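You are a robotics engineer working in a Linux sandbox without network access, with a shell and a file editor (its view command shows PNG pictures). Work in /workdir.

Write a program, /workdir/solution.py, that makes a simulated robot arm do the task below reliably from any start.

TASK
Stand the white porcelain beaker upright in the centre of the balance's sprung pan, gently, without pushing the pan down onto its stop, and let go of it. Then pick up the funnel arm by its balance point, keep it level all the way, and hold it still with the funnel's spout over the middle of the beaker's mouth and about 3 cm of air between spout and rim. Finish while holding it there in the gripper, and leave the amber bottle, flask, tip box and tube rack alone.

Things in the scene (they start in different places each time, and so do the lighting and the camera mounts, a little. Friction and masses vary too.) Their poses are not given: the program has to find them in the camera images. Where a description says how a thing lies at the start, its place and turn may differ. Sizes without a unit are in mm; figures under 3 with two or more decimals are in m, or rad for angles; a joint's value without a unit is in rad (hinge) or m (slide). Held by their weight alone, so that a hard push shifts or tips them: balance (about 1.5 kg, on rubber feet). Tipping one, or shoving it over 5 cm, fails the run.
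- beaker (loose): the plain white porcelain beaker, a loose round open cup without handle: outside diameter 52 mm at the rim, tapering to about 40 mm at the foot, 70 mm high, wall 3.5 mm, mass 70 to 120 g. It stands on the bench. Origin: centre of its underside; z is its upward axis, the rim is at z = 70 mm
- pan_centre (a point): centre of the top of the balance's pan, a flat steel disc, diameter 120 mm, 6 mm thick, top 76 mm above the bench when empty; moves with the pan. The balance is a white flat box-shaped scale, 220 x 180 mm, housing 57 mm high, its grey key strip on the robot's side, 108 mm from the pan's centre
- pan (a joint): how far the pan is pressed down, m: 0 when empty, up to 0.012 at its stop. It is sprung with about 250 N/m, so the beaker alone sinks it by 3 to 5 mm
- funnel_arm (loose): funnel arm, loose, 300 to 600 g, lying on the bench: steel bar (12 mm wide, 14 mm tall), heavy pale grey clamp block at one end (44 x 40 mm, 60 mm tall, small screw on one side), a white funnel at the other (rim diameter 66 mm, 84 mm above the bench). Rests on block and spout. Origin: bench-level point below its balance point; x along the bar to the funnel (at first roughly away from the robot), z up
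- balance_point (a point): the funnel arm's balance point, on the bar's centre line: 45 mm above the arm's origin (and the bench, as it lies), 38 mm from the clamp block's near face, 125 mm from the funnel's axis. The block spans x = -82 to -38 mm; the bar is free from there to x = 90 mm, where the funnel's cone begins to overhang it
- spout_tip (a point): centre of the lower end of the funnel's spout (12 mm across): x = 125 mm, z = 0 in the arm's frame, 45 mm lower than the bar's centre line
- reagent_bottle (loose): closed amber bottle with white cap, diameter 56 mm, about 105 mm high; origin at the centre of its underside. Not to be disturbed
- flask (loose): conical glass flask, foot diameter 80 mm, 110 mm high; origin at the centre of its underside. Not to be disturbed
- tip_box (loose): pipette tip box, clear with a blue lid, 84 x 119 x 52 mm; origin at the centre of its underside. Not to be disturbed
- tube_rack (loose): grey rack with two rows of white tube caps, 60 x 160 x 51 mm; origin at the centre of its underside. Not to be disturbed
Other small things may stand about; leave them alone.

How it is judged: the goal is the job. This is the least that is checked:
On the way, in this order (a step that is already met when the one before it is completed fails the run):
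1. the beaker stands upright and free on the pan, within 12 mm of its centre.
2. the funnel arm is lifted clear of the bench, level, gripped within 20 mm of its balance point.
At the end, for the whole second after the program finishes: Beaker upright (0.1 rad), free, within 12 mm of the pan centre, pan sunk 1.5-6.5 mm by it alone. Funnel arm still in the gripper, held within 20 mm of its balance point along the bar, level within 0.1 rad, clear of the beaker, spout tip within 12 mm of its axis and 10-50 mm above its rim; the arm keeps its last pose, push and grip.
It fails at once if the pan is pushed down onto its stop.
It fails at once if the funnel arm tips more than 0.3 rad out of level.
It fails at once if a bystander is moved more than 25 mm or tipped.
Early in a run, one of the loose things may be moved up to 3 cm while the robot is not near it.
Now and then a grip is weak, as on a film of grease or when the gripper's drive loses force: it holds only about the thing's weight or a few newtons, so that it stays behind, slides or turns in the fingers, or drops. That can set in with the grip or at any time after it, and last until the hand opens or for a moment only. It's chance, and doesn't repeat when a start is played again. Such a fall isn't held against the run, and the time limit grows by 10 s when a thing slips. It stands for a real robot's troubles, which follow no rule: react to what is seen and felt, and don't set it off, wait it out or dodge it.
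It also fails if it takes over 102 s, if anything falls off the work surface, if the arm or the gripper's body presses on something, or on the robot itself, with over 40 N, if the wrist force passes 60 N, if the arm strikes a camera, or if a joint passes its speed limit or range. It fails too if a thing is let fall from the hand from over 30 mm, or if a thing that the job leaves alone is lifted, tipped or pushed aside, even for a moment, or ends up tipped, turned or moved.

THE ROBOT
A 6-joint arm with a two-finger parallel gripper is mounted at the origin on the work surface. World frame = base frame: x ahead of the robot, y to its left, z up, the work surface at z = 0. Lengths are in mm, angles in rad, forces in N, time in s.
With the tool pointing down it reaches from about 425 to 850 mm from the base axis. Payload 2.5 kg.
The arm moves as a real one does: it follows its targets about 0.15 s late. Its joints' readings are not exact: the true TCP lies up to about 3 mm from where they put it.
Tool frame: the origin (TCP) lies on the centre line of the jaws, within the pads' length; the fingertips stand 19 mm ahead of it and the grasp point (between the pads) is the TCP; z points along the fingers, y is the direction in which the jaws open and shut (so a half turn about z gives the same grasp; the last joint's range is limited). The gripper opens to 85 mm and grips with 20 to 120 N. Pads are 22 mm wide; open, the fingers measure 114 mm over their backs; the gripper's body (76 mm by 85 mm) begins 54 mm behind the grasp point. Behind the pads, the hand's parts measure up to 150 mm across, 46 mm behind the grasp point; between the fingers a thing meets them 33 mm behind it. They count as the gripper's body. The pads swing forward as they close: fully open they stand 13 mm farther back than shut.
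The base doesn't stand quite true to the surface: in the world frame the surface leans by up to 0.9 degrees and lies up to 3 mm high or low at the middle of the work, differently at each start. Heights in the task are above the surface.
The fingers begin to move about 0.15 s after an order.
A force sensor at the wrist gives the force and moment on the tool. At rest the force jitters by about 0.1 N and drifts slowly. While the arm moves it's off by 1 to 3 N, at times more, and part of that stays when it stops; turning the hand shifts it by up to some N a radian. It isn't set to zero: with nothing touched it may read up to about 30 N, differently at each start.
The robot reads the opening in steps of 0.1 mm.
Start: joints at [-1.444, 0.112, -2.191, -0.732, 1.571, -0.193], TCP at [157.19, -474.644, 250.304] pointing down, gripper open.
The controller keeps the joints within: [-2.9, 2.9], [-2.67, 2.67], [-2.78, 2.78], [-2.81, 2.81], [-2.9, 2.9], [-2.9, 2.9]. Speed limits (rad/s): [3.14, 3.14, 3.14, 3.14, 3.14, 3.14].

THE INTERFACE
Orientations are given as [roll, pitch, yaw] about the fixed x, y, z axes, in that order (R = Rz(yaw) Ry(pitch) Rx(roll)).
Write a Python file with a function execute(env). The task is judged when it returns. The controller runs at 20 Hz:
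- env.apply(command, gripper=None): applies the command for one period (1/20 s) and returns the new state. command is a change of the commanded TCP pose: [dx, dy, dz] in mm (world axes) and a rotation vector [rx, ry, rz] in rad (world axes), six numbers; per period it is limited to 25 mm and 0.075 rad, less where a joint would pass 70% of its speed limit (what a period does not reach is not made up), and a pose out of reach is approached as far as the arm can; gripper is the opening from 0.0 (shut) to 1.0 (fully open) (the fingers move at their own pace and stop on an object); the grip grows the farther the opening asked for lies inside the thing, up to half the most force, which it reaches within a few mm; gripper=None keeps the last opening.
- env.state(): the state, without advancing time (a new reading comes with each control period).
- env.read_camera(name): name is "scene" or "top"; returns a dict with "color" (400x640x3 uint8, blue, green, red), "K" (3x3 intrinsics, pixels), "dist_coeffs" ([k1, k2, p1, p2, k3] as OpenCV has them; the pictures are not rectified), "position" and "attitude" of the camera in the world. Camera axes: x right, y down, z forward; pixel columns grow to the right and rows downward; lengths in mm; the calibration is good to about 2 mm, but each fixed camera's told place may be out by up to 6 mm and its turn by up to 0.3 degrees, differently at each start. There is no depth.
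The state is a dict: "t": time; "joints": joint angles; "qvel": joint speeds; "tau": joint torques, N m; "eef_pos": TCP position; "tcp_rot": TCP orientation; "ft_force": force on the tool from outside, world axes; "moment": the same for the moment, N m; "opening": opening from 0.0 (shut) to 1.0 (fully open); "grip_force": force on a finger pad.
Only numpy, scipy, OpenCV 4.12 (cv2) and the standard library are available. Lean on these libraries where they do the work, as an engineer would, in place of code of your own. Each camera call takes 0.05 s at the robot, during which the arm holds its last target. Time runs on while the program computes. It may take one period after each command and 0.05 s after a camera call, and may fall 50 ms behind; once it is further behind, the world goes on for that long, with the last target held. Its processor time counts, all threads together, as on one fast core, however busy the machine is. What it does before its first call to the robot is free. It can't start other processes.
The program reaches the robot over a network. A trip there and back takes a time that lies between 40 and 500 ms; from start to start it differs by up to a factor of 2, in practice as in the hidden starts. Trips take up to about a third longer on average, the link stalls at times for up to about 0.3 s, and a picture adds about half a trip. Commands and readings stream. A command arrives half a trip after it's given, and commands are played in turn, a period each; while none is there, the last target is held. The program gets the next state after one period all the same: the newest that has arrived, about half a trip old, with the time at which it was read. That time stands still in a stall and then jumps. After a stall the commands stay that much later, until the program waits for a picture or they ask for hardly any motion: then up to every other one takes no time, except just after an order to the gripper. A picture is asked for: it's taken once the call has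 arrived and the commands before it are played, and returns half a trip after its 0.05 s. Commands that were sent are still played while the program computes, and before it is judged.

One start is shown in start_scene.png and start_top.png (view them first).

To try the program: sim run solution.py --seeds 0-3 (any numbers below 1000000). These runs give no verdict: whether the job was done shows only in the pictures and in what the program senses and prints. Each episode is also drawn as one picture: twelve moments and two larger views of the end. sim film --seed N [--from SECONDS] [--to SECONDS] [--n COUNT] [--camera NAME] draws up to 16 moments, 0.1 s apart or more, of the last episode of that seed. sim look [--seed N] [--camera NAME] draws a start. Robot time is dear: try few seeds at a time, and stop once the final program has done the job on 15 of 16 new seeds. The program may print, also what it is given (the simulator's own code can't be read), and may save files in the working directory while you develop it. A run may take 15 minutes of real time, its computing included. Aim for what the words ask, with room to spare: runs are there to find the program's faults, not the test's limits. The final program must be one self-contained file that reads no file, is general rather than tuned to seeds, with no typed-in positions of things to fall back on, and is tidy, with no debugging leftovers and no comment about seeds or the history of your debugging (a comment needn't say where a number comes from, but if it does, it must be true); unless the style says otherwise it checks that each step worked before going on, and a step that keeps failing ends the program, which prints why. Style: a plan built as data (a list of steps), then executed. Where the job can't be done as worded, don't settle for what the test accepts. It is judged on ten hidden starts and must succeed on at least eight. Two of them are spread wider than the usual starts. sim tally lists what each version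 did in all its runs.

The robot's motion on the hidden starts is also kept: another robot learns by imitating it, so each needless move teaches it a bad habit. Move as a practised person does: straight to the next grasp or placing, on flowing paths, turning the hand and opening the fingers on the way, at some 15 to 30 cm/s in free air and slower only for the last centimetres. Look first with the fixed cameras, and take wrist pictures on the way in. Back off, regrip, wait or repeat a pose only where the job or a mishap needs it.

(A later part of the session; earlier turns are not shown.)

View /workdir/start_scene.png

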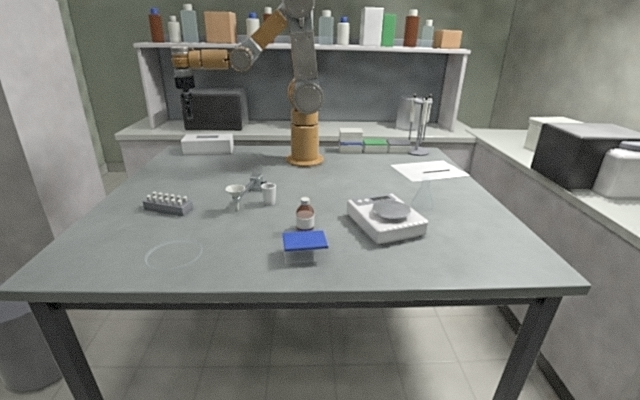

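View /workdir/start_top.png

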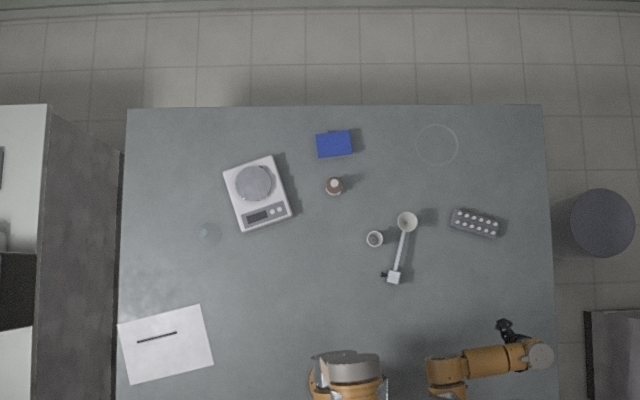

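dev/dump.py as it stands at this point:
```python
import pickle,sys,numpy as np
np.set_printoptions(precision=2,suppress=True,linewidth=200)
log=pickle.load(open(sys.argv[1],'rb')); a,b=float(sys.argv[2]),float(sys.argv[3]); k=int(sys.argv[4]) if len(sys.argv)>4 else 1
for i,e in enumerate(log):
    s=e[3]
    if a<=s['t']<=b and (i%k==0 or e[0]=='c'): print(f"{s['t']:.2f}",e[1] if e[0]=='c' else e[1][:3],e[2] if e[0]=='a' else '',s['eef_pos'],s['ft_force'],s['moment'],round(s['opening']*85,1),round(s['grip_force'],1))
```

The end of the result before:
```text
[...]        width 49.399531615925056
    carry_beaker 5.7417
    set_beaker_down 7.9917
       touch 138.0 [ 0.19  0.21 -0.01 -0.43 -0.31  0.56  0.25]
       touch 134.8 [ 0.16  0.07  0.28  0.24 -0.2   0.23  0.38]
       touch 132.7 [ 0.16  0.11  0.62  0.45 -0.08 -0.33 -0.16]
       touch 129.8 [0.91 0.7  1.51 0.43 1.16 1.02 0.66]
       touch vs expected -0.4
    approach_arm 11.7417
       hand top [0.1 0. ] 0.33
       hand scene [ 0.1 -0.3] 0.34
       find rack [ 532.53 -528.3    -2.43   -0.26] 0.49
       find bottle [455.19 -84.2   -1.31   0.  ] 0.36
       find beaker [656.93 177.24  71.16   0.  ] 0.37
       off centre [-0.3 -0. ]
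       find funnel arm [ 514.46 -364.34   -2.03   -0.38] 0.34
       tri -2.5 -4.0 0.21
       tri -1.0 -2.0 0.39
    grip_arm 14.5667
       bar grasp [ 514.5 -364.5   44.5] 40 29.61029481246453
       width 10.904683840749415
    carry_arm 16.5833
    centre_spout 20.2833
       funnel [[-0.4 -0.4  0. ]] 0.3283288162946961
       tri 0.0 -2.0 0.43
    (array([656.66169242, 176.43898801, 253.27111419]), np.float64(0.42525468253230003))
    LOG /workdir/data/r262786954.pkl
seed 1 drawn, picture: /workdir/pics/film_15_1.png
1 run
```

```bash
cd /workdir; python3 dev/dump.py data/r262786954.pkl 4.3 12.3 1
```

View /workdir/pics/film_15_1.png

```text
4.42 top  [ 641.68 -181.78   98.62] [ 1.83 -3.59 -2.64] [ 0.02  0.04 -0.03] 85.0 0.0
4.54 [-0.37  0.58 -0.52] 1.0 [ 641.83 -181.9    98.79] [ 1.85 -3.53 -2.63] [ 0.02  0.04 -0.04] 85.0 0.0
4.59 [-0.41  0.65 -2.07] None [ 641.94 -181.9    98.92] [ 1.85 -3.54 -2.67] [ 0.02  0.04 -0.03] 85.0 0.0
4.64 [-0.28  0.45 -3.9 ] None [ 641.95 -181.89   98.92] [ 1.91 -3.51 -2.58] [ 0.02  0.03 -0.04] 85.0 0.0
4.69 [-0.15  0.24 -5.5 ] None [ 641.91 -181.91   98.79] [ 1.94 -3.73 -2.74] [ 0.02  0.04 -0.04] 85.0 0.0
4.74 [-0.04  0.06 -7.08] None [ 641.83 -181.88   98.61] [ 1.98 -3.51 -2.69] [ 0.02  0.04 -0.03] 85.0 0.0
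4.79 [ 0.   0.  -7.6] None [ 641.84 -181.85   98.34] [ 1.73 -3.52 -2.13] [ 0.02  0.03 -0.03] 85.0 0.0
4.84 [ 0.    0.   -6.09] None [ 641.69 -181.78   97.17] [ 2.08 -3.3  -1.76] [ 0.02  0.03 -0.03] 85.0 0.0
4.89 [ 0.   0.  -4.5] None [ 641.47 -181.62   94.29] [ 2.12 -3.79 -1.99] [ 0.01  0.03 -0.04] 85.0 0.0
4.94 [ 0.    0.   -3.48] None [ 641.35 -181.3    89.71] [ 1.8  -3.74 -1.43] [ 0.01  0.03 -0.03] 85.0 0.0
4.99 [ 0.   0.  -3.4] None [ 641.14 -180.97   83.41] [ 1.59 -3.93 -1.  ] [ 0.02  0.02 -0.03] 85.0 0.0
5.04 [ 0.    0.   -2.24] None [ 640.5  -180.61   75.78] [ 1.33 -3.52 -2.32] [ 0.    0.02 -0.03] 85.0 0.0
5.09 [ 0.    0.   -0.91] None [ 639.63 -180.19   68.28] [ 1.43 -3.27 -2.92] [ 0.02  0.03 -0.03] 85.0 0.0
5.14 [0. 0. 0.] 0.0 [ 639.17 -179.9    62.35] [ 2.02 -3.85 -3.  ] [ 0.02  0.03 -0.04] 85.0 0.0
5.19 [0. 0. 0.] None [ 639.38 -179.89   58.34] [ 1.91 -3.62 -2.3 ] [ 0.01  0.02 -0.03] 85.0 0.0
5.24 [0. 0. 0.] None [ 639.85 -180.     55.47] [ 2.24 -2.9  -3.21] [ 0.02  0.02 -0.03] 85.0 0.0
5.29 [0. 0. 0.] None [ 640.   -180.08   53.14] [ 1.69 -3.88 -2.95] [ 0.02  0.02 -0.03] 85.0 0.0
5.34 [0. 0. 0.] None [ 640.   -180.02   51.67] [ 1.65 -3.71 -2.99] [ 0.02  0.03 -0.03] 85.0 0.0
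5.39 [0. 0. 0.] None [ 640.14 -180.04   51.2 ] [ 1.65 -3.54 -3.03] [ 0.02  0.03 -0.03] 84.5 0.0
5.44 [0. 0. 0.] None [ 640.52 -180.13   51.5 ] [ 2.06 -3.56 -2.5 ] [ 0.01  0.02 -0.03] 78.4 0.0
5.49 [0. 0. 0.] None [ 640.79 -180.25   51.81] [ 2.05 -3.58 -2.38] [ 0.02  0.02 -0.03] 71.7 0.0
5.54 [0. 0. 0.] None [ 640.82 -180.23   51.81] [ 2.11 -3.53 -2.25] [ 0.02  0.02 -0.04] 64.8 0.0
5.59 [0. 0. 0.] None [ 640.75 -180.2    51.71] [ 1.87 -3.46 -2.62] [ 0.02  0.03 -0.03] 57.5 0.0
5.64 [0. 0. 0.] None [ 640.98 -180.24   51.99] [-0.8   1.01 10.01] [ 0.4   0.54 -0.03] 50.2 32.1
5.69 [0. 0. 0.] None [ 641.53 -180.51   52.75] [ 2.68 -3.82 -1.54] [-0.01 -0.08 -0.03] 49.4 62.0
5.74 [0. 0. 0.] None [ 641.28 -180.44   52.37] [ 1.79 -3.52 -2.15] [-0.03  0.06 -0.04] 49.4 62.1
5.79 [0.   0.   0.89] None [ 641.35 -180.45   52.38] [ 1.81 -3.21  0.36] [ 0.06  0.08 -0.03] 49.4 62.3
5.84 [0.   0.   2.26] None [ 641.32 -180.42   52.36] [ 1.96 -3.43  0.53] [ 0.    0.06 -0.03] 49.4 62.3
5.89 [0.   0.   3.92] None [ 641.34 -180.44   52.36] [ 1.46 -3.15  0.93] [ 0.05  0.1  -0.04] 49.4 62.3
5.94 [0.  0.  5.5] None [ 641.36 -180.45   52.35] [ 1.22 -3.05  1.63] [ 0.05  0.16 -0.04] 49.4 62.3
5.99 [0.   0.   7.06] None [ 641.36 -180.44   52.35] [ 1.11 -3.13  1.47] [ 0.05  0.16 -0.04] 49.4 62.3
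6.04 [0.   0.   8.63] None [ 641.29 -180.41   52.38] [ 2.79 -3.88  0.97] [-0.05 -0.09 -0.03] 49.4 62.3
6.09 [ 0.   0.  10.2] None [ 640.17 -180.06   52.41] [ 2.32 -3.59 -3.48] [-0.02 -0.02 -0.04] 49.4 62.1
6.14 [ 0.    0.   11.77] None [ 638.61 -179.33   53.42] [ 1.79 -3.04 -5.38] [ 0.02  0.06 -0.03] 49.4 62.1
6.19 [ 0.   0.  12.3] None [ 638.23 -179.04   57.61] [ 1.54 -2.29 -5.39] [ 0.04  0.05 -0.03] 49.4 62.1
6.24 [ 0.    0.   10.79] None [ 638.88 -179.42   64.85] [ 1.61 -2.59 -3.98] [ 0.01  0.03 -0.03] 49.4 62.1
6.29 [0.   0.   9.21] None [ 639.6  -179.82   73.68] [ 2.78 -4.15 -4.28] [-0.    0.01 -0.03] 49.4 62.1
6.34 [0.   0.02 7.65] None [ 639.81 -179.81   83.21] [ 1.03 -3.52 -5.19] [ 0.01  0.02 -0.03] 49.4 62.1
6.39 [0.09 1.93 5.9 ] None [ 639.79 -179.76   93.78] [ 1.5  -2.63 -4.8 ] [ 0.02  0.04 -0.03] 49.4 62.1
6.44 [0.22 4.74 4.88] None [ 640.07 -179.96  105.52] [ 2.72 -3.32 -3.91] [ 0.01  0.02 -0.03] 49.4 62.1
6.49 [0.34 7.14 4.37] None [ 640.25 -180.    117.05] [ 2.07 -4.16 -3.88] [ 0.01  0.02 -0.03] 49.4 62.1
6.54 [0.43 9.16 3.88] None [ 640.26 -179.89  127.06] [ 1.77 -2.84 -3.2 ] [ 0.02  0.03 -0.03] 49.4 62.1
6.59 [ 0.52 10.98  3.48] None [ 640.23 -179.76  135.73] [ 1.44 -4.08 -3.32] [-0.03  0.03 -0.04] 49.4 62.1
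6.64 [ 0.6  12.7   3.11] None [ 640.24 -178.59  142.91] [ 1.56 -5.16 -3.01] [-0.07  0.03 -0.03] 49.4 62.1
6.69 [ 0.63 13.49  2.62] None [ 640.32 -175.31  148.6 ] [ 0.61 -5.84 -2.78] [-0.09  0.07 -0.03] 49.4 62.1
6.74 [ 0.64 13.57  2.14] None [ 640.96 -169.67  153.71] [ 1.89 -5.97 -2.65] [-0.09  0.02 -0.03] 49.4 62.1
6.79 [ 0.64 13.63  1.76] None [ 641.56 -161.65  158.09] [ 1.15 -4.77 -4.36] [-0.08  0.02 -0.04] 49.4 62.1
6.84 [ 0.64 13.67  1.45] None [ 641.96 -151.42  161.55] [ 1.72 -3.68 -5.24] [-0.06  0.04 -0.03] 49.4 62.1
6.89 [ 0.64 13.69  1.19] None [ 642.41 -139.51  164.59] [ 2.2  -5.05 -4.32] [-0.02  0.03 -0.03] 49.4 62.1
6.94 [ 0.64 13.71  0.96] None [ 643.04 -126.61  167.43] [ 0.95 -3.23 -3.22] [ 0.    0.03 -0.03] 49.4 62.1
6.99 [ 0.65 13.72  0.75] None [ 643.76 -113.29  170.  ] [ 1.78 -4.   -3.8 ] [ 0.01  0.02 -0.03] 49.4 62.1
7.04 [ 0.65 13.73  0.56] None [644.4  -99.76 172.07] [ 2.57 -3.13 -3.77] [ 0.01  0.02 -0.03] 49.4 62.1
7.09 [ 0.65 13.74  0.37] None [645.   -86.1  173.74] [ 1.72 -3.26 -3.68] [ 0.01  0.03 -0.03] 49.4 62.1
7.14 [ 0.65 13.74  0.2 ] None [645.59 -72.42 175.11] [ 1.74 -2.27 -3.33] [ 0.02  0.03 -0.03] 49.4 62.1
7.19 [ 0.65 13.74  0.02] None [646.17 -58.72 176.19] [ 1.33 -2.84 -4.33] [ 0.01  0.03 -0.03] 49.4 62.1
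7.24 [ 0.65 13.74 -0.16] None [646.79 -44.99 177.09] [ 1.62 -4.61 -4.63] [ 0.02  0.03 -0.03] 49.4 62.1
7.29 [ 0.65 13.74 -0.34] None [647.38 -31.28 177.77] [ 1.98 -5.4  -4.23] [ 0.01  0.03 -0.04] 49.4 62.1
7.34 [ 0.65 13.73 -0.53] None [647.8  -17.53 178.11] [ 0.75 -4.34 -3.24] [ 0.01  0.   -0.03] 49.4 62.1
7.39 [ 0.65 13.72 -0.74] None [647.84  -3.71 177.83] [ 1.3  -4.79 -4.07] [ 0.02  0.02 -0.04] 49.4 62.1
7.44 [ 0.64 13.71 -0.97] None [648.01  10.05 177.89] [ 1.55 -3.08 -3.23] [ 0.01  0.07 -0.04] 49.4 62.1
7.49 [ 0.64 13.69 -1.23] None [649.07  23.72 178.98] [ 2.29 -4.44 -2.32] [ 0.02  0.02 -0.03] 49.4 62.1
7.54 [ 0.64 13.65 -1.55] None [650.08  37.42 179.48] [ 0.87 -3.94 -2.61] [ 0.02  0.02 -0.03] 49.4 62.1
7.59 [ 0.64 13.57 -1.93] None [650.65  51.11 179.04] [ 1.19 -3.91 -4.03] [ 0.02  0.03 -0.04] 49.4 62.1
7.64 [ 0.58 12.44 -2.25] None [651.11  64.82 178.22] [ 0.6  -3.89 -3.42] [ 0.02  0.03 -0.03] 49.4 62.1
7.69 [ 0.51 10.79 -2.49] None [651.7   78.52 177.32] [ 1.48 -5.09 -3.32] [ 0.02  0.03 -0.03] 49.4 62.1
7.74 [ 0.43  9.1  -2.73] None [652.35  92.17 176.27] [ 1.23 -4.78 -1.54] [ 0.02  0.03 -0.04] 49.4 62.1
7.79 [ 0.35  7.35 -2.98] None [653.   105.83 174.91] [ 0.68 -4.77 -1.91] [ 0.02  0.03 -0.04] 49.4 62.1
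7.84 [ 0.26  5.48 -3.21] None [653.6  119.31 173.22] [ 0.87 -2.15 -2.46] [ 0.04  0.02 -0.03] 49.4 62.1
7.89 [ 0.16  3.45 -3.31] None [654.08 132.19 171.14] [ 1.75 -2.57 -3.99] [ 0.06  0.03 -0.03] 49.4 62.1
7.94 [ 0.07  1.41 -2.86] None [654.45 143.79 168.7 ] [ 2.55 -3.25 -2.03] [ 0.08  0.02 -0.03] 49.4 62.1
7.99 [ 0.01  0.23 -1.68] None [654.58 153.88 165.83] [ 1.23 -2.41 -2.13] [ 0.09  0.03 -0.04] 49.4 62.1
8.04 [0. 0. 0.] None [654.67 162.19 162.54] [ 0.93 -2.12 -4.43] [ 0.1   0.04 -0.04] 49.4 62.1
8.09 [0. 0. 0.] None [655.12 168.47 159.27] [ 1.59 -2.31 -3.78] [ 0.1   0.03 -0.04] 49.4 62.1
8.14 [0. 0. 0.] None [655.65 172.71 156.11] [ 2.09 -2.67 -3.24] [ 0.1   0.01 -0.03] 49.4 62.1
8.19 [ 0.   0.  -0.9] None [655.9 175.  153. ] [ 1.94 -2.2  -4.32] [ 0.08  0.01 -0.04] 49.4 62.1
8.24 [ 0.   0.  -0.9] None [655.88 175.8  150.46] [ 1.65 -2.92 -4.67] [ 0.05  0.02 -0.03] 49.4 62.1
8.29 [ 0.   0.  -0.9] None [656.03 175.88 149.29] [ 1.38 -3.39 -4.07] [ 0.02  0.03 -0.03] 49.4 62.1
8.34 [ 0.   0.  -0.9] None [656.58 175.92 149.48] [ 1.86 -3.96 -3.96] [ 0.01  0.03 -0.04] 49.4 62.1
8.39 [ 0.   0.  -0.9] None [657.24 176.05 150.1 ] [ 1.91 -3.75 -3.14] [ 0.02  0.02 -0.04] 49.4 62.1
8.44 [ 0.   0.  -0.9] None [657.67 176.12 150.19] [ 1.81 -3.45 -3.33] [ 0.02  0.01 -0.03] 49.4 62.1
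8.49 [ 0.   0.  -0.9] None [657.74 176.09 149.46] [ 2.01 -3.5  -3.79] [ 0.01  0.02 -0.04] 49.4 62.1
8.54 [ 0.   0.  -0.9] None [657.68 176.22 148.41] [ 1.64 -3.32 -4.01] [ 0.01  0.04 -0.03] 49.4 62.1
8.59 [ 0.   0.  -0.9] None [657.78 176.39 147.55] [ 1.73 -3.32 -3.83] [ 0.02  0.02 -0.03] 49.4 62.1
8.64 [ 0.   0.  -0.9] None [657.95 176.53 146.79] [ 1.66 -3.47 -3.51] [ 0.02  0.03 -0.03] 49.4 62.1
8.69 [ 0.   0.  -0.9] None [658.04 176.62 145.97] [ 1.89 -3.66 -3.75] [ 0.02  0.02 -0.03] 49.4 62.1
8.74 [ 0.   0.  -0.9] None [657.91 176.69 144.92] [ 1.92 -3.79 -3.77] [ 0.01  0.02 -0.03] 49.4 62.1
8.79 [ 0.   0.  -0.9] None [657.71 176.75 143.78] [ 2.13 -3.53 -3.78] [ 0.02  0.03 -0.03] 49.4 62.1
8.84 [ 0.   0.  -0.9] None [657.56 176.76 142.69] [ 1.98 -3.9  -3.5 ] [ 0.01  0.03 -0.03] 49.4 62.1
8.89 [ 0.   0.  -0.9] None [657.48 176.79 141.71] [ 1.7  -3.89 -3.82] [ 0.01  0.03 -0.04] 49.4 62.1
8.94 [ 0.   0.  -0.9] None [657.44 176.86 140.77] [ 1.54 -3.48 -3.8 ] [ 0.03  0.03 -0.04] 49.4 62.1
8.99 [ 0.   0.  -0.9] None [657.41 176.88 139.86] [ 1.82 -3.64 -3.71] [ 0.02  0.03 -0.04] 49.4 62.1
9.04 [ 0.   0.  -0.9] None [657.37 176.88 138.93] [ 2.   -3.72 -3.8 ] [ 0.02  0.04 -0.03] 49.4 62.1
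9.09 [ 0.   0.  -0.9] None [657.35 176.87 138.  ] [ 1.83 -3.67 -3.81] [ 0.02  0.03 -0.03] 49.4 62.1
9.14 [ 0.   0.  -0.9] None [657.33 176.89 137.08] [ 1.85 -3.46 -3.36] [ 0.01  0.03 -0.04] 49.4 62.1
9.19 [ 0.   0.  -0.9] None [657.32 176.88 136.16] [ 2.09 -3.66 -3.29] [ 0.02  0.03 -0.03] 49.4 62.1
9.24 [0.   0.   2.72] None [657.31 176.9  135.27] [ 2.1  -3.47 -3.35] [ 0.02  0.03 -0.03] 49.4 62.1
9.29 [0. 0. 0.] None [657.29 176.89 134.34] [ 2.01 -3.17 -3.59] [ 0.01  0.02 -0.03] 49.4 62.1
9.34 [0. 0. 0.] None [657.29 176.87 133.45] [ 1.69 -3.68 -3.57] [ 0.02  0.03 -0.02] 49.4 62.1
9.39 [0. 0. 0.] None [657.27 176.88 132.53] [ 1.77 -3.52 -3.8 ] [ 0.02  0.02 -0.04] 49.4 62.1
9.44 [0. 0. 0.] None [656.94 176.82 131.73] [ 1.56 -3.51 -4.22] [ 0.01  0.04 -0.03] 49.4 62.1
9.49 [0. 0. 0.] None [657.12 176.86 132.09] [ 1.75 -3.36 -4.1 ] [ 0.01  0.04 -0.04] 49.4 62.1
9.54 [0. 0. 0.] None [657.38 176.92 132.64] [ 2.13 -3.38 -3.23] [ 0.02  0.01 -0.03] 49.4 62.1
9.59 [0. 0. 0.] None [657.15 176.85 132.52] [ 1.89 -3.43 -3.54] [ 0.01  0.04 -0.04] 49.4 62.1
9.64 [ 0.   0.  -0.9] None [656.98 176.84 132.54] [ 1.8  -3.62 -3.81] [ 0.01  0.04 -0.03] 49.4 62.1
9.69 [ 0.   0.  -0.9] None [657.02 176.88 132.81] [ 2.2  -3.43 -3.51] [ 0.02  0.02 -0.03] 49.4 62.1
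9.74 [ 0.   0.  -0.9] None [657.07 176.87 133.07] [ 2.1  -3.54 -3.29] [ 0.01  0.03 -0.03] 49.4 62.1
9.79 [ 0.   0.  -0.9] None [657.05 176.84 133.18] [ 1.94 -3.64 -3.44] [ 0.01  0.03 -0.03] 49.4 62.1
9.84 [0.   0.   0.44] None [657.07 176.87 133.23] [ 1.98 -3.46 -3.39] [ 0.02  0.02 -0.02] 49.4 62.1
9.89 [0. 0. 0.] None [657.02 176.86 133.15] [ 1.94 -3.62 -3.61] [ 0.01  0.03 -0.03] 49.4 62.1
9.94 [0. 0. 0.] None [657.09 176.84 133.1 ] [ 1.69 -3.54 -3.7 ] [ 0.02  0.05 -0.03] 49.4 62.1
9.99 [0. 0. 0.] None [657.42 176.93 132.88] [ 1.94 -3.41 -3.49] [ 0.02  0.02 -0.03] 49.4 62.1
10.04 [0. 0. 0.] None [657.39 176.89 132.03] [ 2.36 -3.67 -3.53] [ 0.02  0.02 -0.02] 49.4 62.1
10.09 [0. 0. 0.] None [657.23 176.83 131.33] [ 2.13 -3.57 -3.97] [ 0.01  0.03 -0.03] 49.4 62.1
10.14 [0. 0. 0.] None [657.32 176.9  131.24] [ 2.06 -3.71 -3.54] [ 0.02  0.03 -0.03] 49.4 62.1
10.19 [0. 0. 0.] None [657.45 176.92 131.32] [ 2.05 -3.36 -3.39] [ 0.02  0.01 -0.03] 49.4 62.1
10.24 [ 0.   0.  -0.9] None [657.45 176.89 131.23] [ 2.06 -3.62 -3.39] [ 0.01  0.03 -0.03] 49.4 62.1
10.29 [ 0.    0.   -1.26] None [657.41 176.91 131.11] [ 2.21 -3.7  -3.6 ] [ 0.02  0.03 -0.03] 49.4 62.1
10.34 [0. 0. 0.] None [657.41 176.92 131.04] [ 2.09 -3.55 -3.61] [ 0.01  0.03 -0.03] 49.4 62.1
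10.39 [0. 0. 0.] None [657.44 176.9  131.01] [ 1.96 -3.6  -3.66] [ 0.01  0.03 -0.03] 49.4 62.1
10.44 [0. 0. 0.] None [657.53 176.91 130.95] [ 2.02 -3.62 -3.15] [ 0.02  0.03 -0.03] 49.4 62.1
10.49 [0. 0. 0.] None [657.62 176.96 130.55] [ 2.28 -3.67 -3.32] [ 0.02  0.02 -0.03] 49.4 62.1
10.54 [0. 0. 0.] None [657.43 176.9  129.52] [ 1.93 -3.75 -3.85] [ 0.02  0.03 -0.03] 49.4 62.1
10.59 [0. 0. 0.] None [657.07 176.83 128.54] [ 2.16 -3.57 -4.1 ] [ 0.02  0.03 -0.03] 49.4 62.1
10.64 [0. 0. 0.] None [656.95 176.85 128.17] [ 1.95 -3.68 -3.93] [ 0.02  0.04 -0.03] 49.4 62.2
10.69 [ 0.   0.  -0.9] None [657.12 176.89 128.32] [ 2.   -3.73 -3.64] [ 0.02  0.03 -0.03] 49.4 62.2
10.74 [ 0.   0.  -0.9] None [657.23 176.87 128.47] [ 2.14 -3.57 -3.53] [ 0.02  0.02 -0.03] 49.4 62.2
10.79 [ 0.   0.  -0.9] None [657.18 176.86 128.4 ] [ 1.96 -3.44 -3.63] [ 0.01  0.03 -0.03] 49.4 62.2
10.84 [ 0.   0.  -0.9] None [657.15 176.89 128.34] [ 1.95 -3.54 -3.73] [ 0.01  0.03 -0.03] 49.4 62.2
10.89 [ 0.   0.  -0.9] None [657.27 176.9  128.44] [ 1.92 -3.5  -3.6 ] [ 0.01  0.04 -0.03] 49.4 62.2
10.94 [ 0.   0.  -0.9] None [657.51 176.93 128.27] [ 2.15 -3.36 -2.9 ] [ 0.02  0.03 -0.03] 49.4 62.2
10.99 [ 0.   0.  -0.9] None [657.55 176.93 127.57] [ 2.08 -3.84 -3.03] [ 0.    0.05 -0.03] 49.4 62.1
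11.04 [0.   0.   3.44] None [657.52 176.92 126.66] [ 1.77 -3.79 -2.66] [ 0.02  0.01 -0.03] 49.4 62.1
11.09 [0. 0. 0.] None [657.49 176.91 125.71] [ 1.88 -3.83 -2.61] [ 0.02  0.   -0.03] 49.4 62.1
11.14 [0. 0. 0.] None [657.47 176.9  124.78] [ 2.21 -3.42 -2.82] [ 0.02  0.   -0.03] 49.4 62.1
11.19 [0. 0. 0.] None [657.48 176.9  123.9 ] [ 2.05 -3.36 -2.01] [ 0.01 -0.01 -0.03] 49.4 62.2
11.24 [0. 0. 0.] None [657.15 176.83 123.18] [ 1.87 -3.32 -3.09] [ 0.01  0.02 -0.04] 49.4 62.2
11.29 [0. 0. 0.] None [657.32 176.88 123.61] [ 1.94 -3.44 -2.36] [-0.01  0.06 -0.04] 49.4 62.2
11.34 [0. 0. 0.] None [657.33 176.91 124.16] [ 2.   -3.24 -2.5 ] [ 0.03  0.   -0.03] 49.4 62.2
11.39 [0. 0. 0.] None [657.23 176.87 124.45] [ 2.36 -3.63 -2.86] [ 0.02 -0.   -0.03] 49.4 62.2
11.44 [0. 0. 0.] 1.0 [657.13 176.86 124.61] [ 2.14 -3.82 -2.86] [ 0.02  0.   -0.04] 49.4 62.2
11.49 [0. 0. 0.] None [657.1  176.86 124.8 ] [ 2.15 -3.66 -2.89] [ 0.02  0.01 -0.04] 49.4 62.2
11.54 [0. 0. 0.] None [657.11 176.87 124.98] [ 2.04 -3.64 -2.75] [ 0.02  0.   -0.03] 49.4 62.2
11.59 [0. 0. 0.] None [657.09 176.87 125.07] [ 2.01 -3.66 -2.88] [ 0.02  0.01 -0.03] 49.4 62.2
11.64 [0. 0. 0.] None [657.08 176.87 125.16] [ 2.19 -3.68 -2.92] [ 0.02  0.   -0.03] 49.4 62.2
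11.69 [0. 0. 0.] None [657.07 176.86 125.22] [ 1.98 -3.59 -2.98] [ 0.02  0.01 -0.03] 49.9 31.2
11.74 [0. 0. 0.] None [657.04 176.87 125.25] [ 2.06 -3.73 -2.58] [ 0.01  0.04 -0.04] 56.4 0.0
11.79 [0.  0.  0.9] None [657.14 176.85 125.44] [ 2.1  -3.58 -2.59] [ 0.02  0.03 -0.03] 63.6 0.0
11.84 [0.   0.   2.34] None [657.16 176.87 125.53] [ 1.95 -3.76 -2.48] [ 0.02  0.03 -0.03] 70.6 0.0
11.89 [0.   0.   4.02] None [657.13 176.87 125.51] [ 2.07 -3.63 -2.65] [ 0.02  0.03 -0.03] 77.3 0.0
11.94 [0.   0.   5.64] None [657.15 176.85 125.53] [ 1.95 -3.71 -2.47] [ 0.02  0.03 -0.03] 83.6 0.0
11.99 [0.   0.   7.25] None [657.04 176.85 125.56] [ 2.32 -3.97 -2.61] [ 0.01  0.01 -0.03] 85.0 0.0
12.04 [-0.   -0.01  7.46] None [656.67 176.78 125.82] [ 2.36 -3.64 -3.1 ] [ 0.01  0.02 -0.04] 85.0 0.0
12.09 [-0.52 -1.97  5.63] None [656.21 176.72 127.02] [ 2.41 -3.56 -4.03] [ 0.02  0.03 -0.03] 85.0 0.0
12.14 [-1.24 -4.71  4.39] None [656.02 176.69 129.94] [ 2.12 -2.98 -3.92] [ 0.01  0.03 -0.03] 85.0 0.0
12.19 [-1.86 -7.06  3.65] None [656.16 176.7  134.89] [ 1.21 -3.04 -2.88] [ 0.02  0.03 -0.03] 85.0 0.0
12.24 [-2.37 -9.    3.01] None [656.61 176.76 141.67] [ 1.75 -3.18 -2.57] [ 0.02  0.03 -0.03] 85.0 0.0
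12.29 [ -2.84 -10.76   2.48] None [657.2  176.87 149.48] [ 2.57 -3.64 -2.34] [ 0.02  0.01 -0.03] 85.0 0.0
```

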